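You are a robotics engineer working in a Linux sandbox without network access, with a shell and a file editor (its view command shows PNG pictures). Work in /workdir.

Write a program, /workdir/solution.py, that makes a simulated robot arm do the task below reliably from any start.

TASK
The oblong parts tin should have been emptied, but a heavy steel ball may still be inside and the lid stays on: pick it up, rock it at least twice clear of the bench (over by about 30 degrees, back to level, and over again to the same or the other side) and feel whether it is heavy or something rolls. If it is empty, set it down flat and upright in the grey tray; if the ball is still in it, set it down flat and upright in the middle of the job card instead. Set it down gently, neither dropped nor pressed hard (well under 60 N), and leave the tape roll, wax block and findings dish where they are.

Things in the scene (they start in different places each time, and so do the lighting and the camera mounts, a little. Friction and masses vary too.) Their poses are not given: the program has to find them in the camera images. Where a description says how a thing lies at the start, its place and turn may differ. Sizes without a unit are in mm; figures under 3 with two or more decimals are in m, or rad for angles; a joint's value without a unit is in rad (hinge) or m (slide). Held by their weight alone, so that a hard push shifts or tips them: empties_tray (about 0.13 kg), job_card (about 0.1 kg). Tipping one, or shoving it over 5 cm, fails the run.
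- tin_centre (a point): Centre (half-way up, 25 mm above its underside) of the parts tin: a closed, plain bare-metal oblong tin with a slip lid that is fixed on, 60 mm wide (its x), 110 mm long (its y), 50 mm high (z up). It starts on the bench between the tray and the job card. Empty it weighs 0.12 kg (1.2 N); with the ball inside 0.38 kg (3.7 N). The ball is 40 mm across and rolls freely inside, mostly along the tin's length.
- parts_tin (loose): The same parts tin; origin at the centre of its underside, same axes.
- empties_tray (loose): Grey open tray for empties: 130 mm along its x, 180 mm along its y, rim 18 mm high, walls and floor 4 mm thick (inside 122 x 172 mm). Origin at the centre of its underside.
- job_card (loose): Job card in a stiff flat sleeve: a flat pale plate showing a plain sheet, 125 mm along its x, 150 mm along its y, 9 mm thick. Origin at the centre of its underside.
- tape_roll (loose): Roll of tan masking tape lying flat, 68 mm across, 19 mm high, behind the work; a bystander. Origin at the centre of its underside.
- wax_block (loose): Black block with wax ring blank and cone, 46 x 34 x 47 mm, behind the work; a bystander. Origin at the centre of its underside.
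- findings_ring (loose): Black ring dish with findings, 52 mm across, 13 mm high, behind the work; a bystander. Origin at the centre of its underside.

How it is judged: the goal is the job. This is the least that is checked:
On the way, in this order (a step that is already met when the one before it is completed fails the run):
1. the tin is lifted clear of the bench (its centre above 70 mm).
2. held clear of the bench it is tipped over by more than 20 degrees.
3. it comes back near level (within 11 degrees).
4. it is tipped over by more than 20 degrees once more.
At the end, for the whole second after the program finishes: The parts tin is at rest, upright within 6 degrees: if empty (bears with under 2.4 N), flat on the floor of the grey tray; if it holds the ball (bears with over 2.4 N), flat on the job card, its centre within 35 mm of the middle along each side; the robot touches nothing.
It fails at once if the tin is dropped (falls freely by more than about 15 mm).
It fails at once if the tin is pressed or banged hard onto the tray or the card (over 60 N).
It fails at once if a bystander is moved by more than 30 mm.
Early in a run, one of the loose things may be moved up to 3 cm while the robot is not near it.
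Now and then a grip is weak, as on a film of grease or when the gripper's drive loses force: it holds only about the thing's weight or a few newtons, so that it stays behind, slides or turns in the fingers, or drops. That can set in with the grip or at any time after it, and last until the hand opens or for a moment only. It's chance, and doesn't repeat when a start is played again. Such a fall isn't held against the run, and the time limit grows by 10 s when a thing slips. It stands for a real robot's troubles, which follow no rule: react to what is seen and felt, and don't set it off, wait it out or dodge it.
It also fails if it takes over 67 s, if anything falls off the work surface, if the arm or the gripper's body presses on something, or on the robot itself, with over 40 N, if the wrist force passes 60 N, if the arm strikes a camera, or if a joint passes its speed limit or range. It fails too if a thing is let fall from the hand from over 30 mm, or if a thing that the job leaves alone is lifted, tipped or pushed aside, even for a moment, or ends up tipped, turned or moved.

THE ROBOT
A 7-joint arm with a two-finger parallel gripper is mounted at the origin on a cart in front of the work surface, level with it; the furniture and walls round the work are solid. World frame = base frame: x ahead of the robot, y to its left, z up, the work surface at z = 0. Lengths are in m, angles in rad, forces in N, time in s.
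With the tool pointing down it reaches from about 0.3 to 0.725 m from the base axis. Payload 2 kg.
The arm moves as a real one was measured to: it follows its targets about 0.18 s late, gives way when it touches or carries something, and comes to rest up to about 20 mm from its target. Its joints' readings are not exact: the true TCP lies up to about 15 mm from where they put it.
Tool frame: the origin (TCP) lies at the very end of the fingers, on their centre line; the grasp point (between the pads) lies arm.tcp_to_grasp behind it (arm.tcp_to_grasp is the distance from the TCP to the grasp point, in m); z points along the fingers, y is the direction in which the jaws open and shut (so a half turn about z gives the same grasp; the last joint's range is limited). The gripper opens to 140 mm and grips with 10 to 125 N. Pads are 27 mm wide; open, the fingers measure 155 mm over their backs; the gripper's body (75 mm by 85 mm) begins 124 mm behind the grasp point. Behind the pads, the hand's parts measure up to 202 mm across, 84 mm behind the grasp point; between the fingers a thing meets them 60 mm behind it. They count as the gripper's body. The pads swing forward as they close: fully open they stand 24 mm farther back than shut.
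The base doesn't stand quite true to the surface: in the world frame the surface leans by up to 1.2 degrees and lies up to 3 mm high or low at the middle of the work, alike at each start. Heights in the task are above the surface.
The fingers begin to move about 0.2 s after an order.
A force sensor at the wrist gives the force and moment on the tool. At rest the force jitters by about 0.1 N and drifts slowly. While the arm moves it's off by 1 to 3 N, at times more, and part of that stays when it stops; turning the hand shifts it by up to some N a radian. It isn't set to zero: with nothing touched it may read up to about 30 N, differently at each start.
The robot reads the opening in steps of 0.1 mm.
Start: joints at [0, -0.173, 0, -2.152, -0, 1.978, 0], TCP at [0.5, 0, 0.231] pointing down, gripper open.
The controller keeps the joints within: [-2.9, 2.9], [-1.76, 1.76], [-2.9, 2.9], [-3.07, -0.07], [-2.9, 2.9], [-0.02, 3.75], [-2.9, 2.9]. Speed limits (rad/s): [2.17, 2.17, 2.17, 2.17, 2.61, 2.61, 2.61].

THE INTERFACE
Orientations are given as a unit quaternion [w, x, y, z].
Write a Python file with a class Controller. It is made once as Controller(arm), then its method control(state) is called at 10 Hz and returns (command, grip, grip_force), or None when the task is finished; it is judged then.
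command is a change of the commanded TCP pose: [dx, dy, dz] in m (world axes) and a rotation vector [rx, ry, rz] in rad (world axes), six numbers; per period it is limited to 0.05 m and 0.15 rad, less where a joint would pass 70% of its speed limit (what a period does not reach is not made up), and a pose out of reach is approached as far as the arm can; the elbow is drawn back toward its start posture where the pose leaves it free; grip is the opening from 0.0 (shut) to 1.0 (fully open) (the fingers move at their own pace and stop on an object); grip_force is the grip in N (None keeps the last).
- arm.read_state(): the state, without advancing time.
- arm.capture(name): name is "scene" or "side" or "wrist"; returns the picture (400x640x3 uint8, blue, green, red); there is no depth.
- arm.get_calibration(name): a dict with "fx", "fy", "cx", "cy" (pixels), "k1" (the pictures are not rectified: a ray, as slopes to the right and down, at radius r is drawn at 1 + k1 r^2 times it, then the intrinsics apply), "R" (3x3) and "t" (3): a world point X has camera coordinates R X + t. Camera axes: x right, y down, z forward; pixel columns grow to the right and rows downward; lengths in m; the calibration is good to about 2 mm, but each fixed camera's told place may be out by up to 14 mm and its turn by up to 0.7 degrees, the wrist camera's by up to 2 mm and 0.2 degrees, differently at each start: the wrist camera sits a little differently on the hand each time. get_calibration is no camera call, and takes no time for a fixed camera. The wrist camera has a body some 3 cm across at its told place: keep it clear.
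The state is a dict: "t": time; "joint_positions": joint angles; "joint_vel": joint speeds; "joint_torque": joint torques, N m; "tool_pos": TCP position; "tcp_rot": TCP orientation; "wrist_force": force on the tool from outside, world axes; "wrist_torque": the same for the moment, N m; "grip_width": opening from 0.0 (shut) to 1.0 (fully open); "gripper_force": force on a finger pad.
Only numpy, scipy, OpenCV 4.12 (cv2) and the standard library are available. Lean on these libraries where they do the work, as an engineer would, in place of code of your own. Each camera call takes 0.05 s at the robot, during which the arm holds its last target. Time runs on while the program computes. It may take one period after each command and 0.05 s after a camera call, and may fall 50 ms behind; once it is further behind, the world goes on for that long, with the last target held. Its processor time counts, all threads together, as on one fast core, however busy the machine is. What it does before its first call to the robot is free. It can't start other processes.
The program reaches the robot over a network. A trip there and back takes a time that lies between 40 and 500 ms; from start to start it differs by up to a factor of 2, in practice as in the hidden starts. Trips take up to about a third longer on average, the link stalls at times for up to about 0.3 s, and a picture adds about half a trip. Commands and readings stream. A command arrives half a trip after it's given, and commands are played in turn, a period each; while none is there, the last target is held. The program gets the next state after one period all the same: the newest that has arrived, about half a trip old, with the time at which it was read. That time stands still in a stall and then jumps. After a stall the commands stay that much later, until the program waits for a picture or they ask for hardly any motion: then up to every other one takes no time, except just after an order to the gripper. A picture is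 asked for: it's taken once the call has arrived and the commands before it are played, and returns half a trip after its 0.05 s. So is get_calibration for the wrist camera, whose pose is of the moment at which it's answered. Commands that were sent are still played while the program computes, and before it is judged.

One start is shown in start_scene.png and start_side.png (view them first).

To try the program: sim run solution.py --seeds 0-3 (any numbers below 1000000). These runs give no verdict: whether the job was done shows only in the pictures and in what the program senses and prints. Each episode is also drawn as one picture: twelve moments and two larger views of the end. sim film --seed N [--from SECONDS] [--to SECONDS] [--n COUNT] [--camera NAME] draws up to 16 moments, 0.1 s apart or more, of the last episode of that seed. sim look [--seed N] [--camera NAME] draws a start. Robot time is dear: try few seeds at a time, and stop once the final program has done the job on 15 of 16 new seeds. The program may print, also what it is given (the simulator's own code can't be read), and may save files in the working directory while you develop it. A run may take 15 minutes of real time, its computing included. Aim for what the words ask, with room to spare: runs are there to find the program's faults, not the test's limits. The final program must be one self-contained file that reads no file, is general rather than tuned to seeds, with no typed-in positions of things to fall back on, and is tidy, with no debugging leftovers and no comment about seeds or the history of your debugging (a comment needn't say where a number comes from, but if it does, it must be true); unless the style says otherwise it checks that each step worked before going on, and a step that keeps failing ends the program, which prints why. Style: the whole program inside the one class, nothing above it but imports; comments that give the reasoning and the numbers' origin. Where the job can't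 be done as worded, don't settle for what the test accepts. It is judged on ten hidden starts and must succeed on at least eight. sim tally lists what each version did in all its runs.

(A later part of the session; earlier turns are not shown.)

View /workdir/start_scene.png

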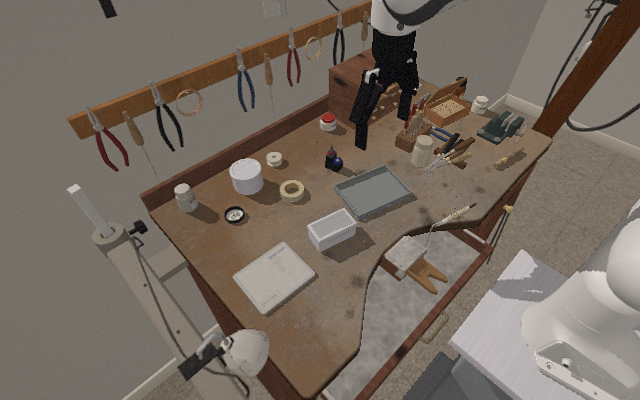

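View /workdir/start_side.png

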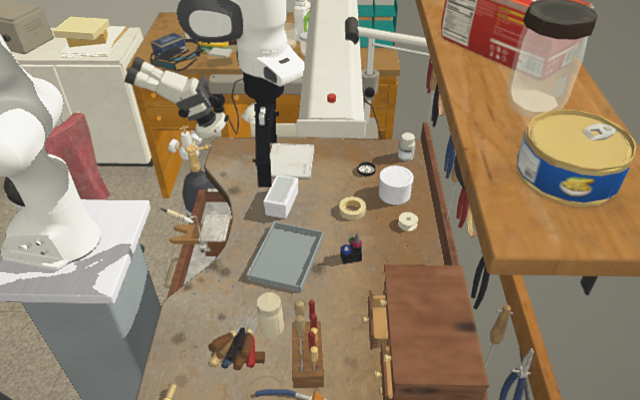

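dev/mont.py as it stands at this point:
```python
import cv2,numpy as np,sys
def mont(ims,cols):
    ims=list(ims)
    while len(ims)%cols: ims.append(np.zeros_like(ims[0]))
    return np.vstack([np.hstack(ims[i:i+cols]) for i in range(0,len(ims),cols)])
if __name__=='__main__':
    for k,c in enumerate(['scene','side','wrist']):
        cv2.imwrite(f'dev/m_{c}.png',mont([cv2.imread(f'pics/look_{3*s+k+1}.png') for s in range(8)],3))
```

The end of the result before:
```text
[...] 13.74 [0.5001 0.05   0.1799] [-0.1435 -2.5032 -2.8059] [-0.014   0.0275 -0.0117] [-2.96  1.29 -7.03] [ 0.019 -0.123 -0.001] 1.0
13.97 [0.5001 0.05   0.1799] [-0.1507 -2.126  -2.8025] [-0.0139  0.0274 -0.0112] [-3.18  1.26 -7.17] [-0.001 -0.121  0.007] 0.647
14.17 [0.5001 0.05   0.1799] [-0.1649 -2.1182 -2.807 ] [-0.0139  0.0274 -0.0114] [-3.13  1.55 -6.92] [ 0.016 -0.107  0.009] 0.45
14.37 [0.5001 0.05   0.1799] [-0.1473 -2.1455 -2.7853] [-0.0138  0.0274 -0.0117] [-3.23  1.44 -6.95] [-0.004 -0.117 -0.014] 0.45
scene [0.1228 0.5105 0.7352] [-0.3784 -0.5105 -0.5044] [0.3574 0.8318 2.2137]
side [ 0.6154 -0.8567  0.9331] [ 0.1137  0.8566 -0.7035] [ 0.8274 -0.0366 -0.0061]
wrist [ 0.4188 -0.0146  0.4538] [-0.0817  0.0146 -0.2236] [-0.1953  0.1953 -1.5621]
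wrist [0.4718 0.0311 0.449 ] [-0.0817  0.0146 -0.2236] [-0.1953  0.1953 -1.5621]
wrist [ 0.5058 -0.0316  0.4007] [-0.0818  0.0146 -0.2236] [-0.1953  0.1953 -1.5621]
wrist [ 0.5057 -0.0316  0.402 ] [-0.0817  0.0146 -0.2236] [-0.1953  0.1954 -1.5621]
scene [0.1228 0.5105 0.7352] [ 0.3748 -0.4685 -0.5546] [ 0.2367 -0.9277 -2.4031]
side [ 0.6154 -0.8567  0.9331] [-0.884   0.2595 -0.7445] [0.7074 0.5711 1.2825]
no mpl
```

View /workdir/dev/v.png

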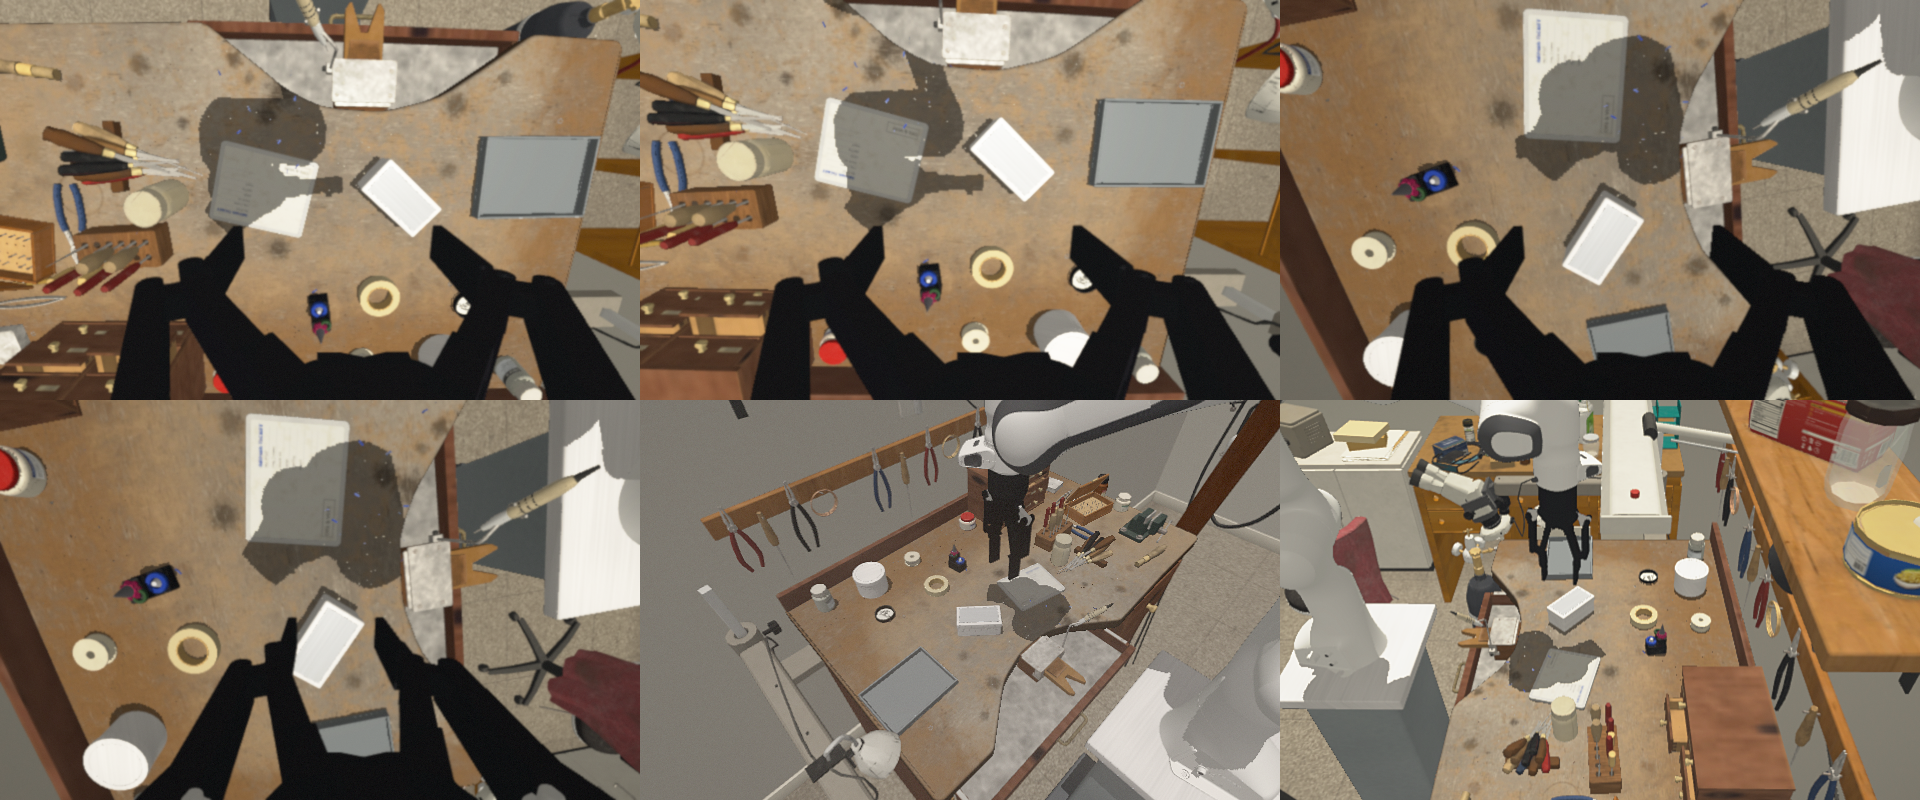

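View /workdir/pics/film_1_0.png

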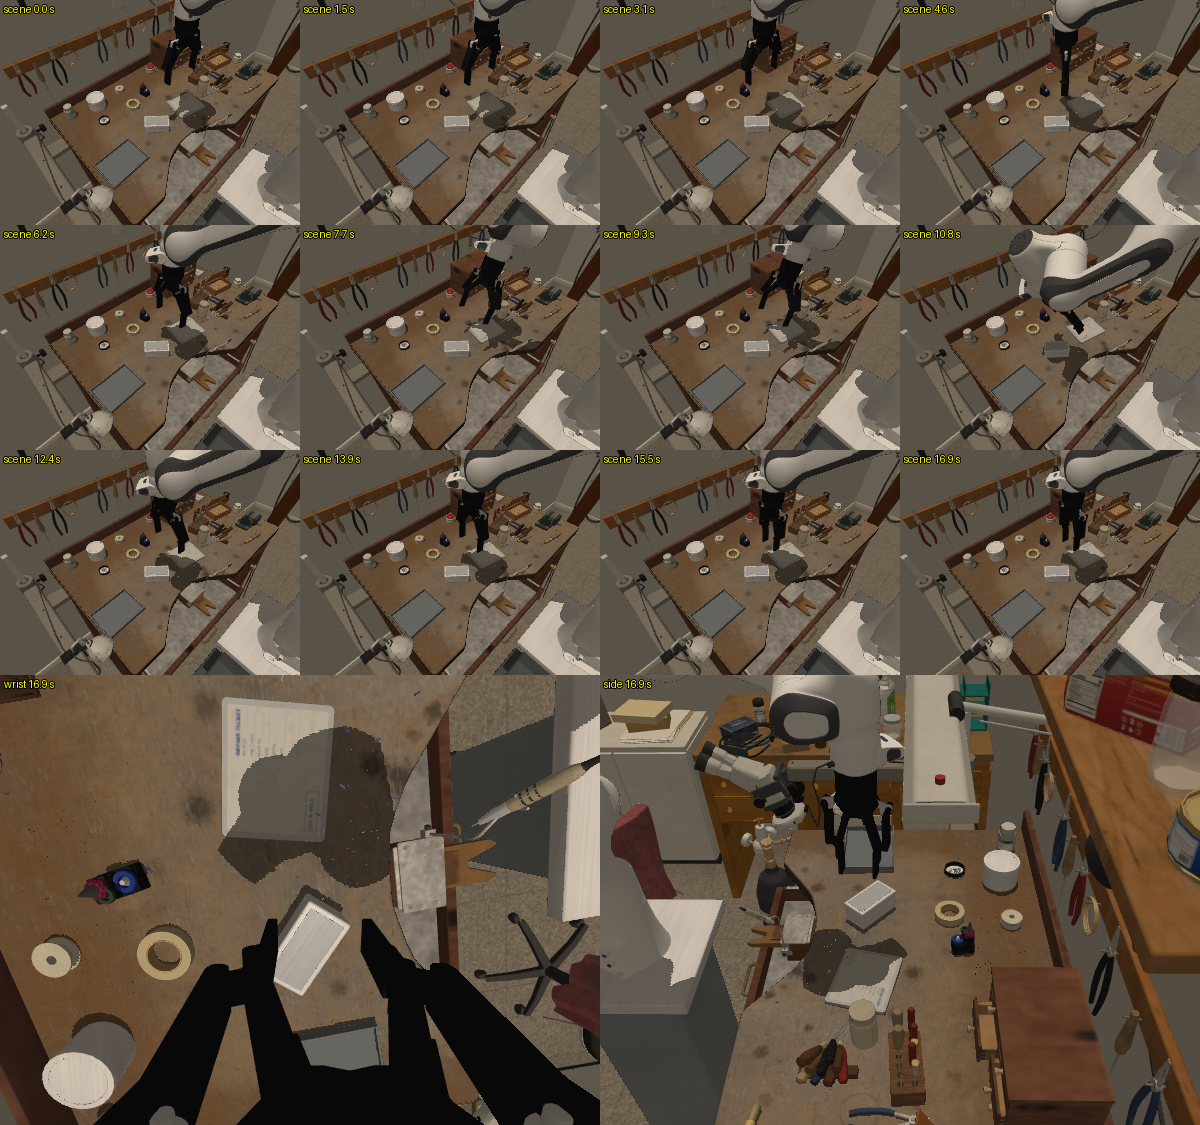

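```bash
cd /workdir; sim look --seed 0 --camera foo; cat > dev/probe2.py <<'E'
import numpy as np, pickle, time
class Controller:
    def __init__(s,arm):
        s.arm=arm; s.log=[]; s.shots=[]; s.g=s.run(); s.st=None
    def snap(s,n):
        im=s.arm.capture(n); c=s.arm.get_calibration(n); st=s.arm.read_state()
        s.shots.append((n,im,c,st))
    def mv(s,d,n,w=7,g=1.):
        u=np.linspace(0,1,n+1); u=u*u*(3-2*u)
        for k in np.diff(u): yield (np.array(d)*k,g,None)
        for k in range(w): yield (np.zeros(6),g,None)
    def run(s):
        s.snap('side')
        yield from s.mv([0,0,0,0,0,1.57],18,0)
        yield from s.mv([.10,0,.04,0,-1.3,0],22)
        s.snap('wrist');s.snap('side');s.snap('scene')
        yield from s.mv([0,.15,0,0,0,0],10)
        s.snap('wrist')
        pickle.dump((s.log,s.shots),open('dev/probe2.pkl','wb'))
    def control(s,st):
        s.st=st
        r=next(s.g,None); s.log.append((st,r)); return r
E
sim run dev/probe2.py --seeds 1; cd dev; python3 -c "
import pickle,cv2
from mont import mont
l,s=pickle.load(open('probe2.pkl','rb'))
cv2.imwrite('v.png',mont([x[1] for x in s],3))"
```

View /workdir/dev/v.png

```text
seed 1: ran (9.77 s)
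  peaks (forces smoothed over 0.04 s; joint_speed as a share of its limit): {'wrist_N': 1.83, 'joint_speed': 0.64}
seed 1 drawn, picture: /workdir/pics/film_2_1.png
1 run
refused: cameras: scene, side, wrist
```

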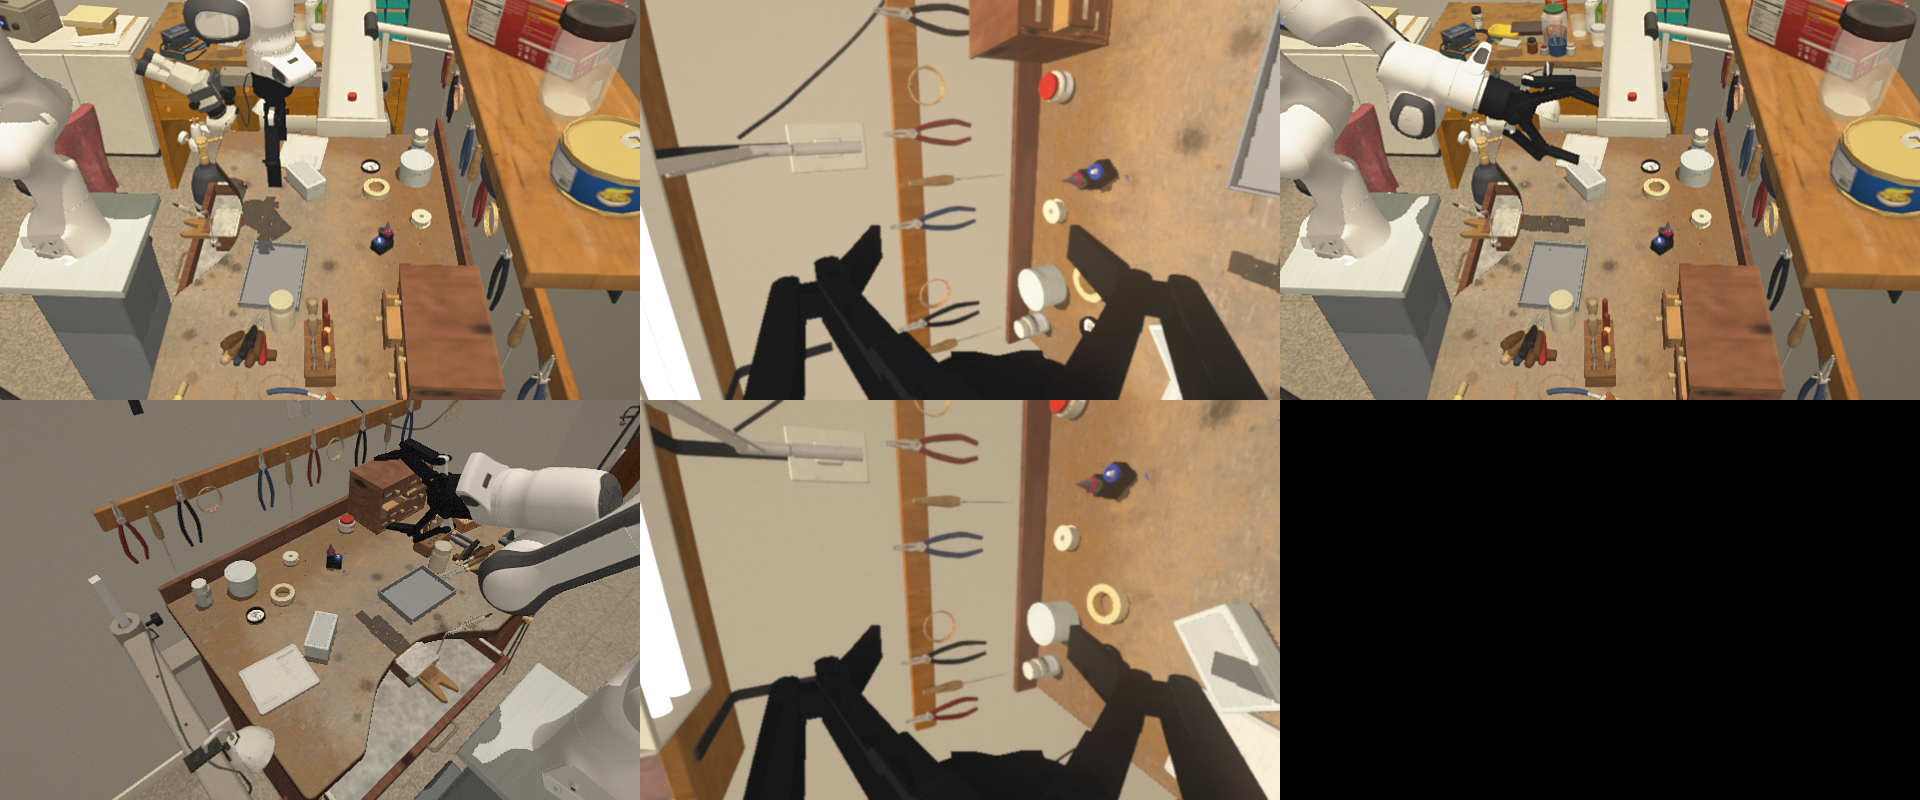

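```bash
cd /workdir/dev; cat > p2.py <<'E'
import pickle,numpy as np
np.set_printoptions(precision=3,suppress=True)
l,s=pickle.load(open('probe2.pkl','rb'))
def ray(c,u,v):
    d=np.array([(u-c['cx'])/c['fx'],(v-c['cy'])/c['fy'],1]); d[:2]/=1+c['k1']*(d[:2]@d[:2]); return -c['R'].T@c['t'],c['R'].T@d
def at(c,u,v,ax,val):
    o,d=ray(c,u,v); return o+d*(val-o[ax])/d[ax]
side,w1,_,sc,w2=[x[2] for x in s]
for x in (.64,.67,.7,.73): print(x,at(w2,70,268,0,x),at(w2,5,30,0,x),at(w1,5,170,0,x),at(w1,75,385,0,x))
for z in (.5,.55,.6,.65): print(z,[at(side,u,v,2,z) for u,v in((318,135),(388,135),(328,5),(372,5))])
def tri(*a):
    A=0;b=0
    for c,u,v in a:
        o,d=ray(c,u,v);d/=np.linalg.norm(d);M=np.eye(3)-np.outer(d,d);A=A+M;b=b+M@o
    return np.linalg.solve(A,b)
print('jar',tri((side,281,298),(sc,443,146)))
print('screwdr',tri((side,311,299),(sc,440,108)))
print('tape',tri((side,376,184),(sc,283,192)))
print('micro',tri((side,212,128),(sc,262,345)))
print('tray',tri((side,272,275),(sc,417,193)),'card',tri((side,303,152),(sc,279,278)))
E
python3 p2.py
```

```text
0.64 [0.64  0.17  0.531] [0.64  0.005 0.535] [ 0.64  -0.056  0.542] [0.64  0.122 0.537]
0.67 [0.67  0.182 0.543] [ 0.67  -0.003  0.548] [ 0.67  -0.053  0.557] [0.67  0.147 0.551]
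0.7 [0.7   0.194 0.556] [ 0.7   -0.01   0.561] [ 0.7   -0.05   0.571] [0.7   0.171 0.565]
0.73 [0.73  0.206 0.568] [ 0.73  -0.017  0.574] [ 0.73  -0.047  0.585] [0.73  0.196 0.579]
0.5 [array([ 0.599, -0.25 ,  0.5  ]), array([ 0.697, -0.249,  0.5  ]), array([0.602, 0.168, 0.5  ]), array([0.688, 0.167, 0.5  ])]
0.55 [array([ 0.603, -0.316,  0.55 ]), array([ 0.69 , -0.315,  0.55 ]), array([0.606, 0.056, 0.55 ]), array([0.682, 0.056, 0.55 ])]
0.6 [array([ 0.607, -0.382,  0.6  ]), array([ 0.683, -0.381,  0.6  ]), array([ 0.609, -0.055,  0.6  ]), array([ 0.676, -0.056,  0.6  ])]
0.65 [array([ 0.611, -0.447,  0.65 ]), array([ 0.676, -0.447,  0.65 ]), array([ 0.612, -0.167,  0.65 ]), array([ 0.67 , -0.167,  0.65 ])]
jar [ 0.519 -0.23   0.084]
screwdr [ 0.585 -0.278  0.153]
tape [0.723 0.187 0.011]
micro [0.322 0.431 0.054]
tray [ 0.484 -0.107  0.   ] card [ 0.523  0.343 -0.01 ]
```

```bash
cd /workdir; mkdir -p dev/looks; for s in $(seq 0 47); do f=$(sim look --seed $s --camera wrist | awk '{print $2}'); mv $f dev/looks/w$s.png; done; cd dev; python3 -c "
import cv2,numpy as np
from mont import mont
o=[];p=[]
for s in range(48):
    im=cv2.imread(f'looks/w{s}.png')[60:300,140:640]; p.append(im)
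    f=np.log(cv2.GaussianBlur(im.astype('f'),(0,0),.8)+6)
    c=f[...,2]-f[...,0]
    o.append(np.clip(c*300+60,0,255).astype('u1'))
cv2.imwrite('v.png',mont(o[:24],4));cv2.imwrite('v2.png',mont(p[8:36],4))"
```

View /workdir/dev/v.png

View /workdir/dev/v2.png

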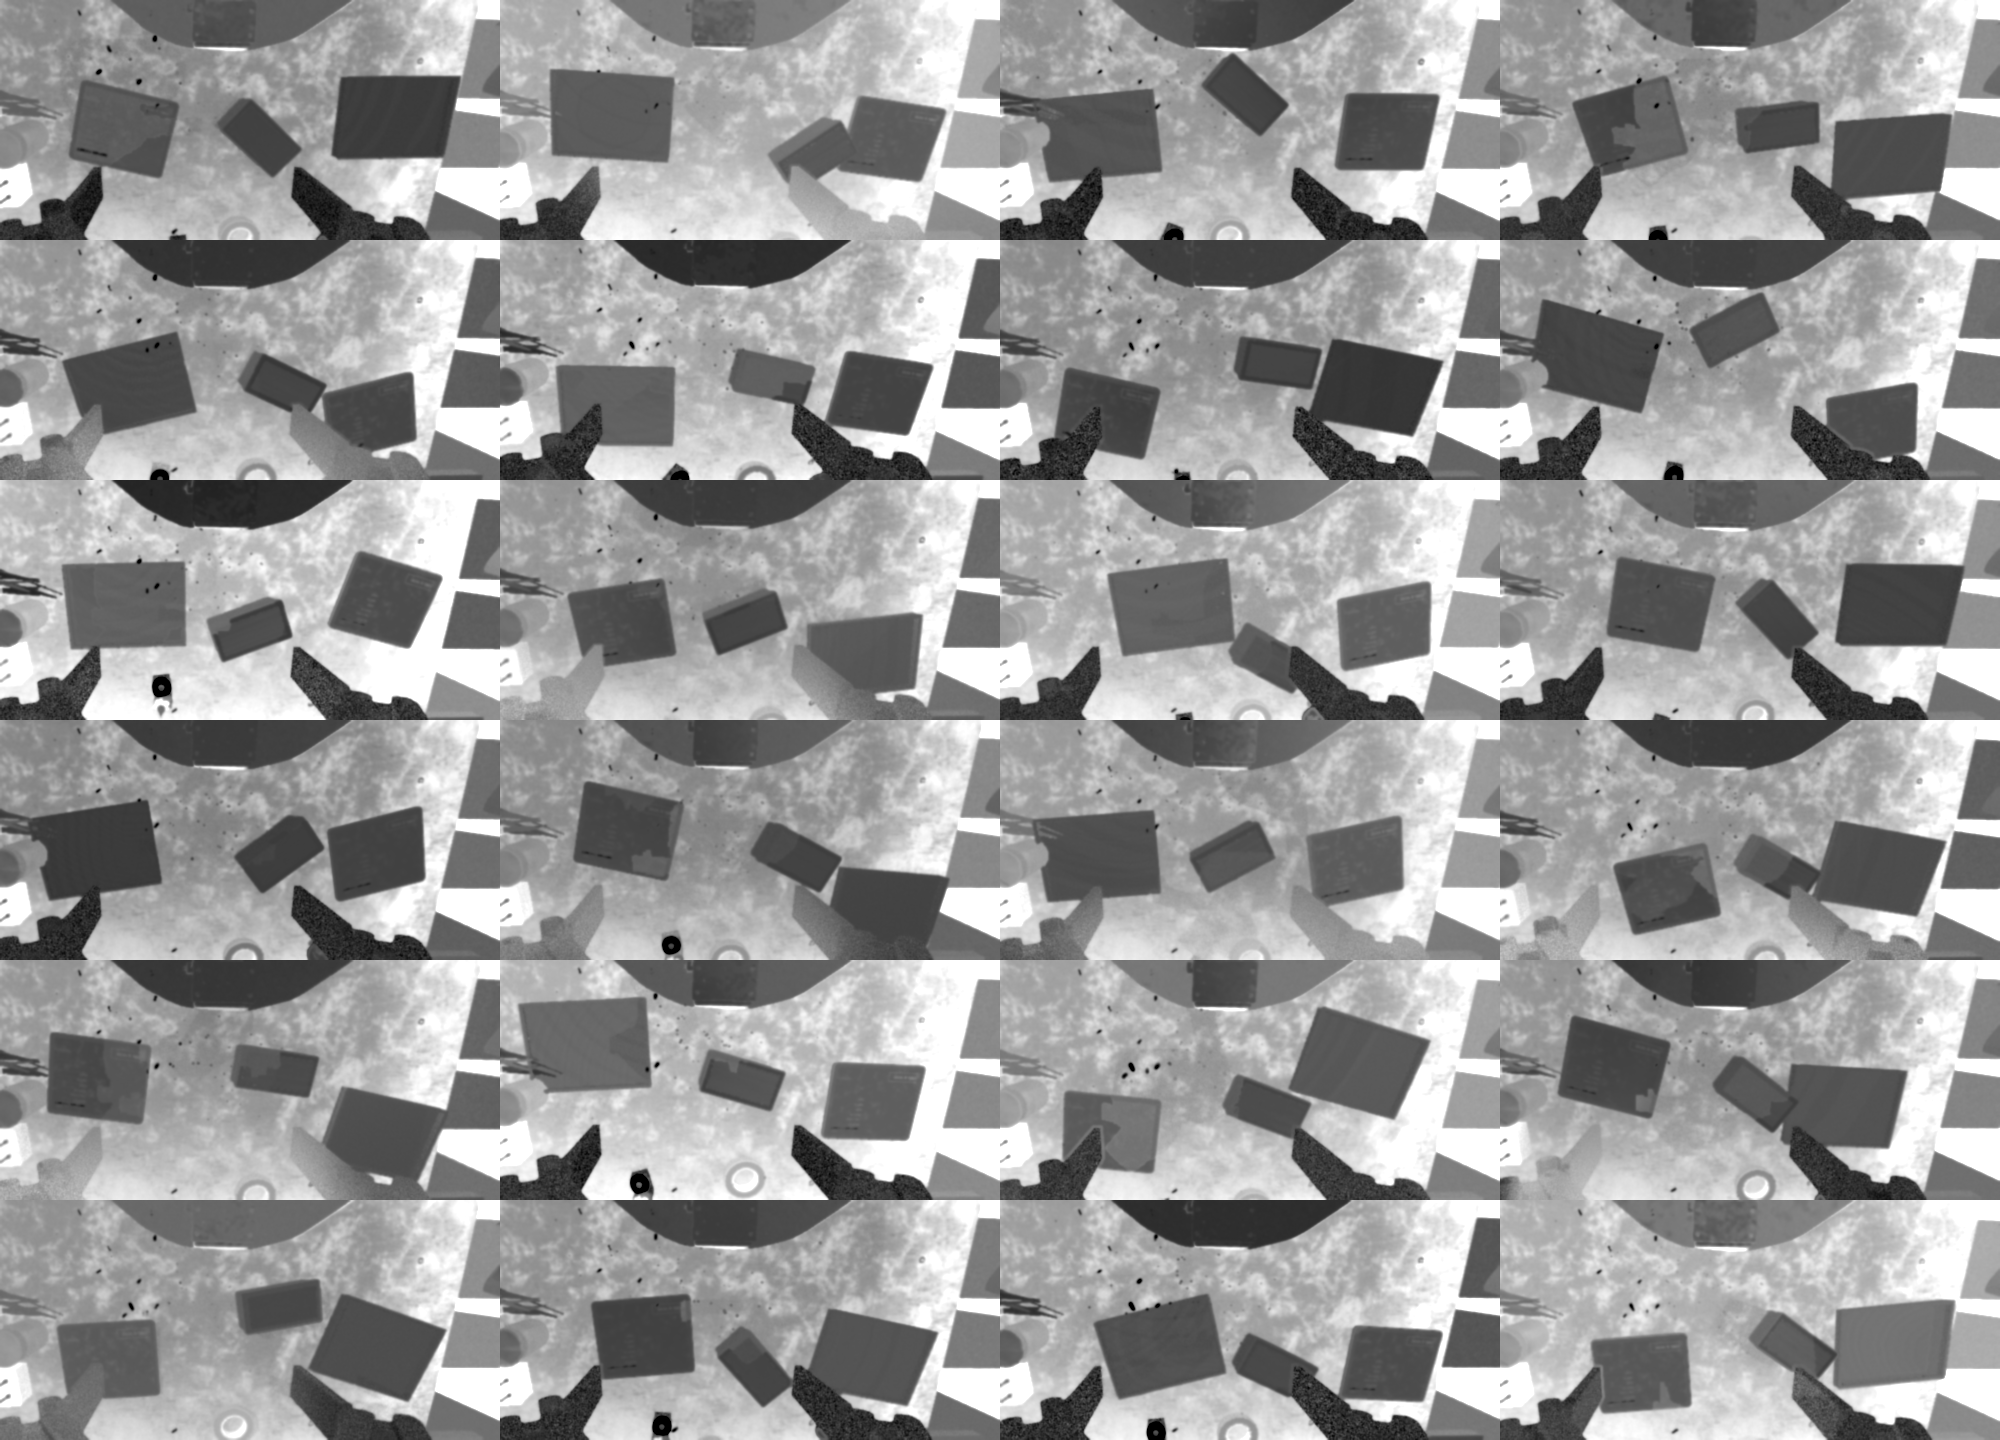

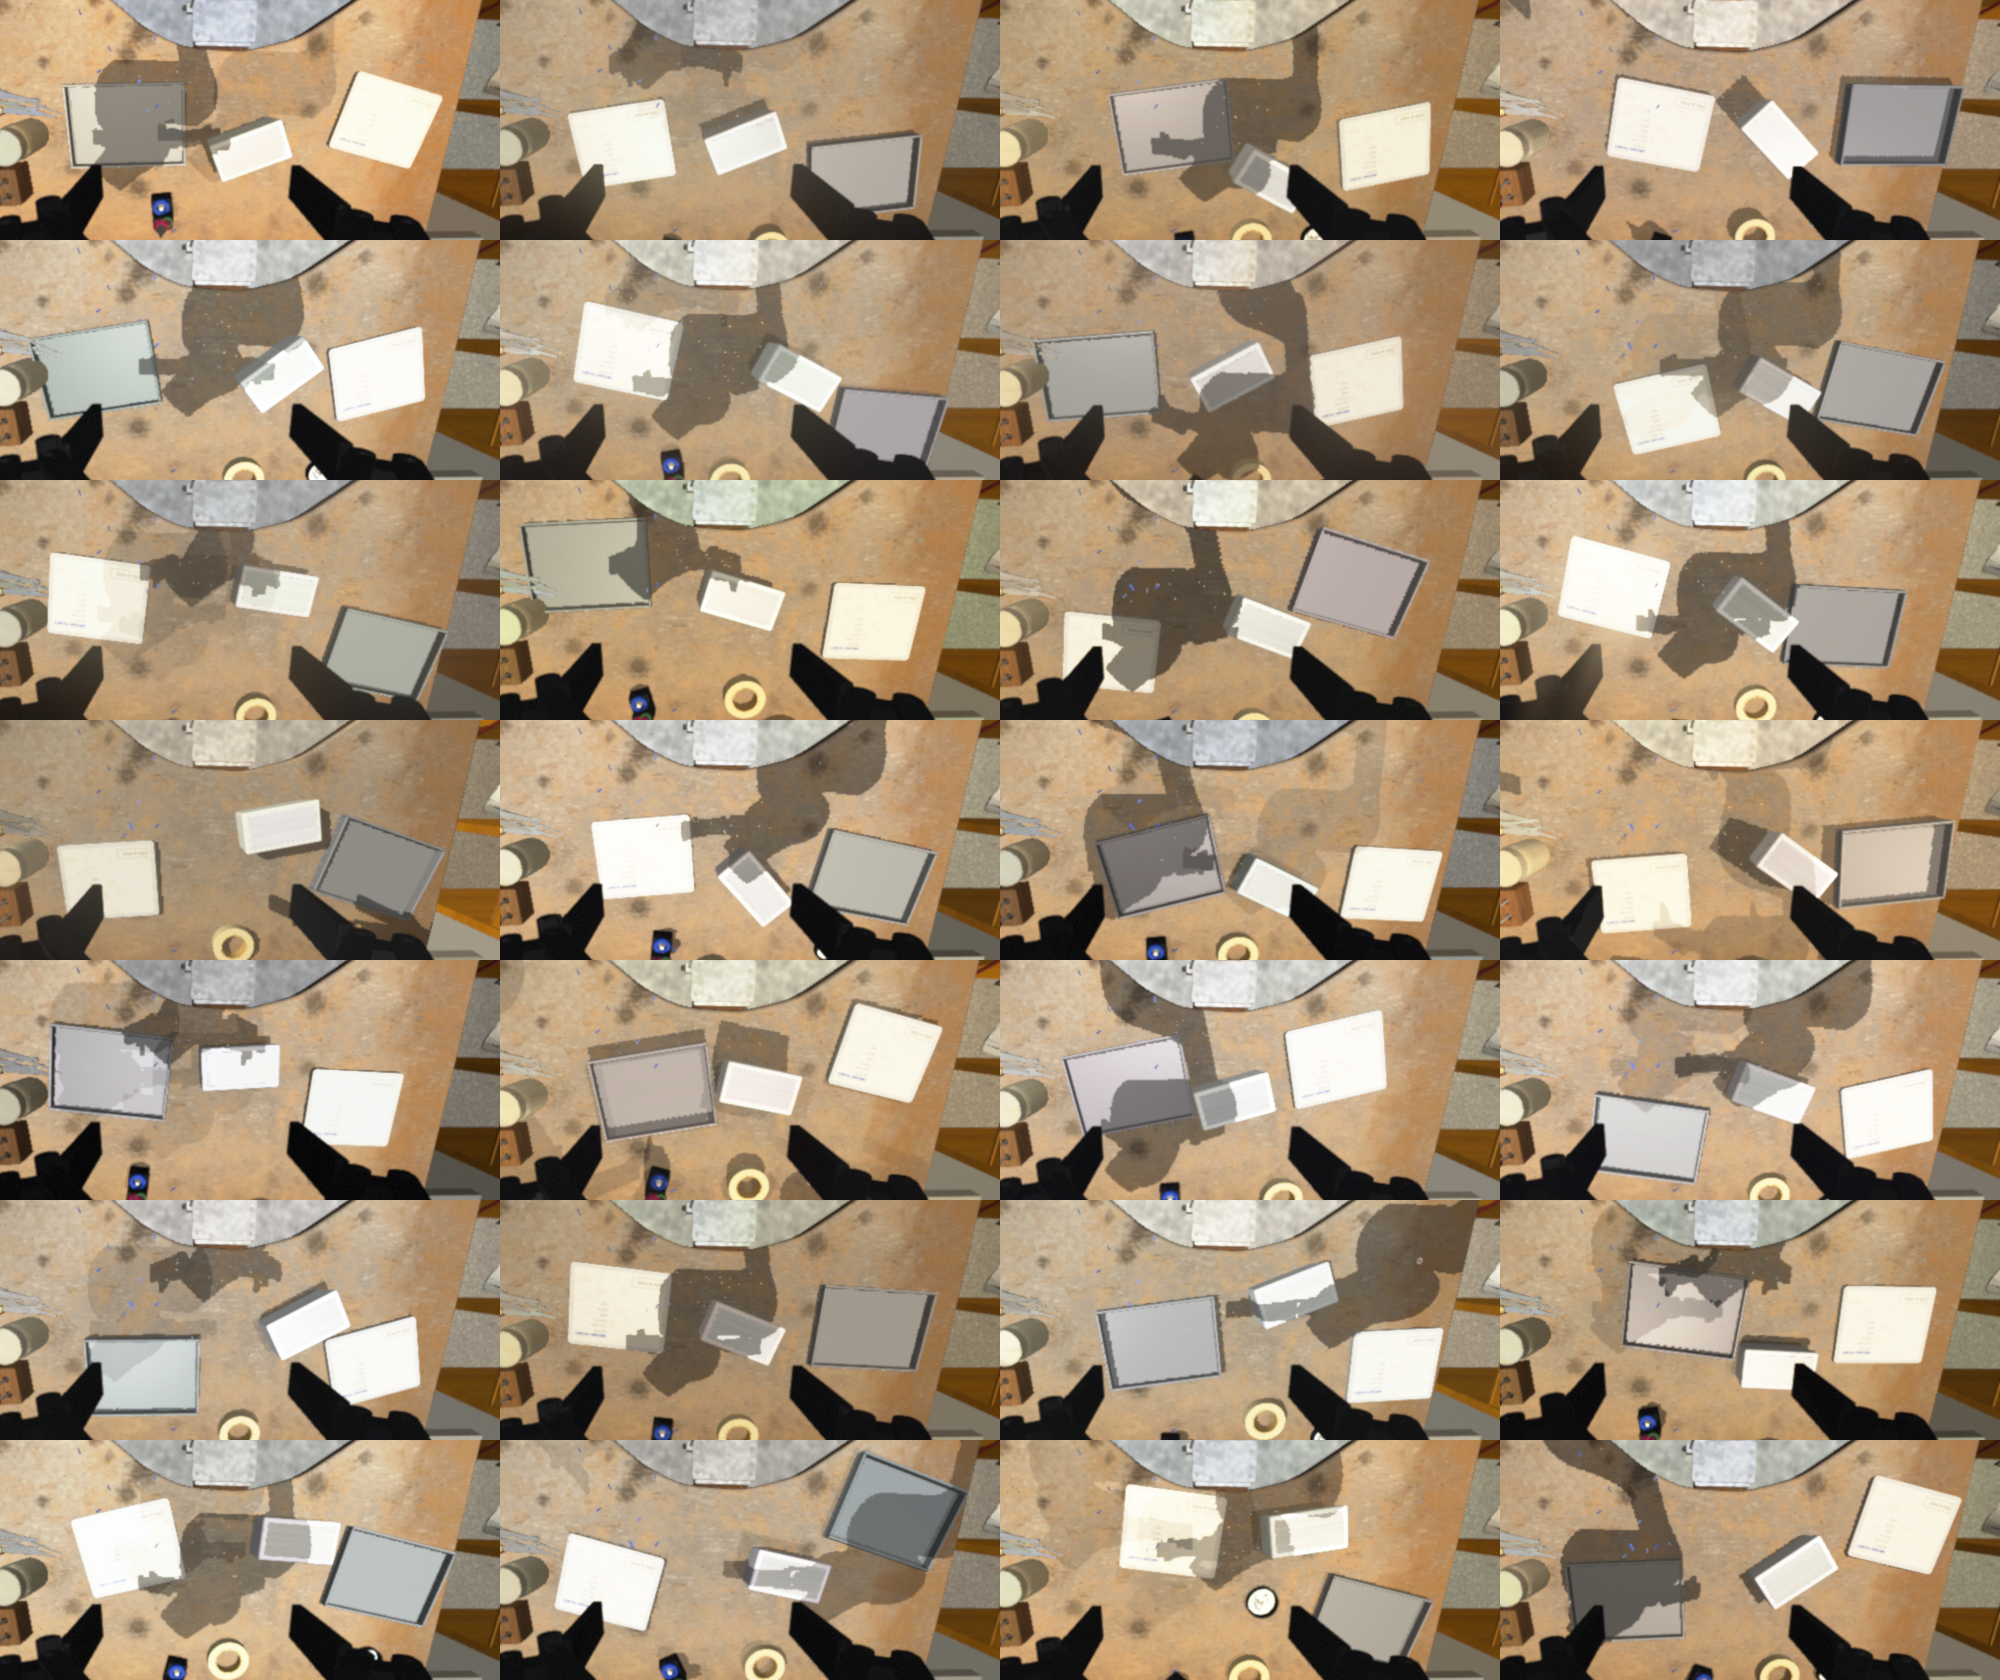

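```bash
cd /workdir/dev; cat >> p2.py <<'E'
import cv2
def fk(q):
    a=[0,0,0,.0825,-.0825,0,.088];d=[.333,0,.316,0,.384,0,.107];al=[0,-1,1,1,-1,1,1];T=np.eye(4);o=[]
    for i in range(7):
        ca,sa=np.cos(al[i]*np.pi/2),np.sin(al[i]*np.pi/2);c,s_=np.cos(q[i]),np.sin(q[i])
        T=T@np.array([[c,-s_,0,a[i]],[s_*ca,c*ca,-sa,-sa*d[i]],[s_*sa,c*sa,ca,ca*d[i]],[0,0,0,1]]);o.append(T[:3,3])
    return np.array(o)
print(fk(l[0][0]['joint_positions']),l[0][0]['tool_pos'])
def proj(c,P):
    X=P@c['R'].T+c['t'];x=X[:,:2]/X[:,2:];x*=1+c['k1']*(x**2).sum(1)[:,None];return x*c['fx']+[c['cx'],c['cy']]
o=[]
for k in (1,4,2):
    im=cv2.resize(s[k][1],None,fx=2,fy=2)
    for z,col in((.52,(0,0,255)),(.54,(0,255,0)),(.56,(255,0,0))):
        for x in (.6,.69):
            P=np.array([[x,y,z] for y in np.arange(-.3,.21,.02)])
            for u in proj(s[k][2],P): cv2.circle(im,tuple((u*2).astype(int)),2,col,-1)
    o.append(im[:,:500] if k!=2 else im[:,100:1000])
cv2.imwrite('v.png',np.hstack(o))
E
python3 p2.py | tail -8
```

View /workdir/dev/v.png

```text
tray [ 0.484 -0.107  0.   ] card [ 0.523  0.343 -0.01 ]
[[ 0.     0.     0.333]
 [ 0.     0.     0.333]
 [-0.053 -0.     0.644]
 [ 0.028  0.     0.658]
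 [ 0.413  0.     0.581]
 [ 0.413  0.     0.581]
 [ 0.501  0.     0.474]] [0.5  0.   0.23]
```

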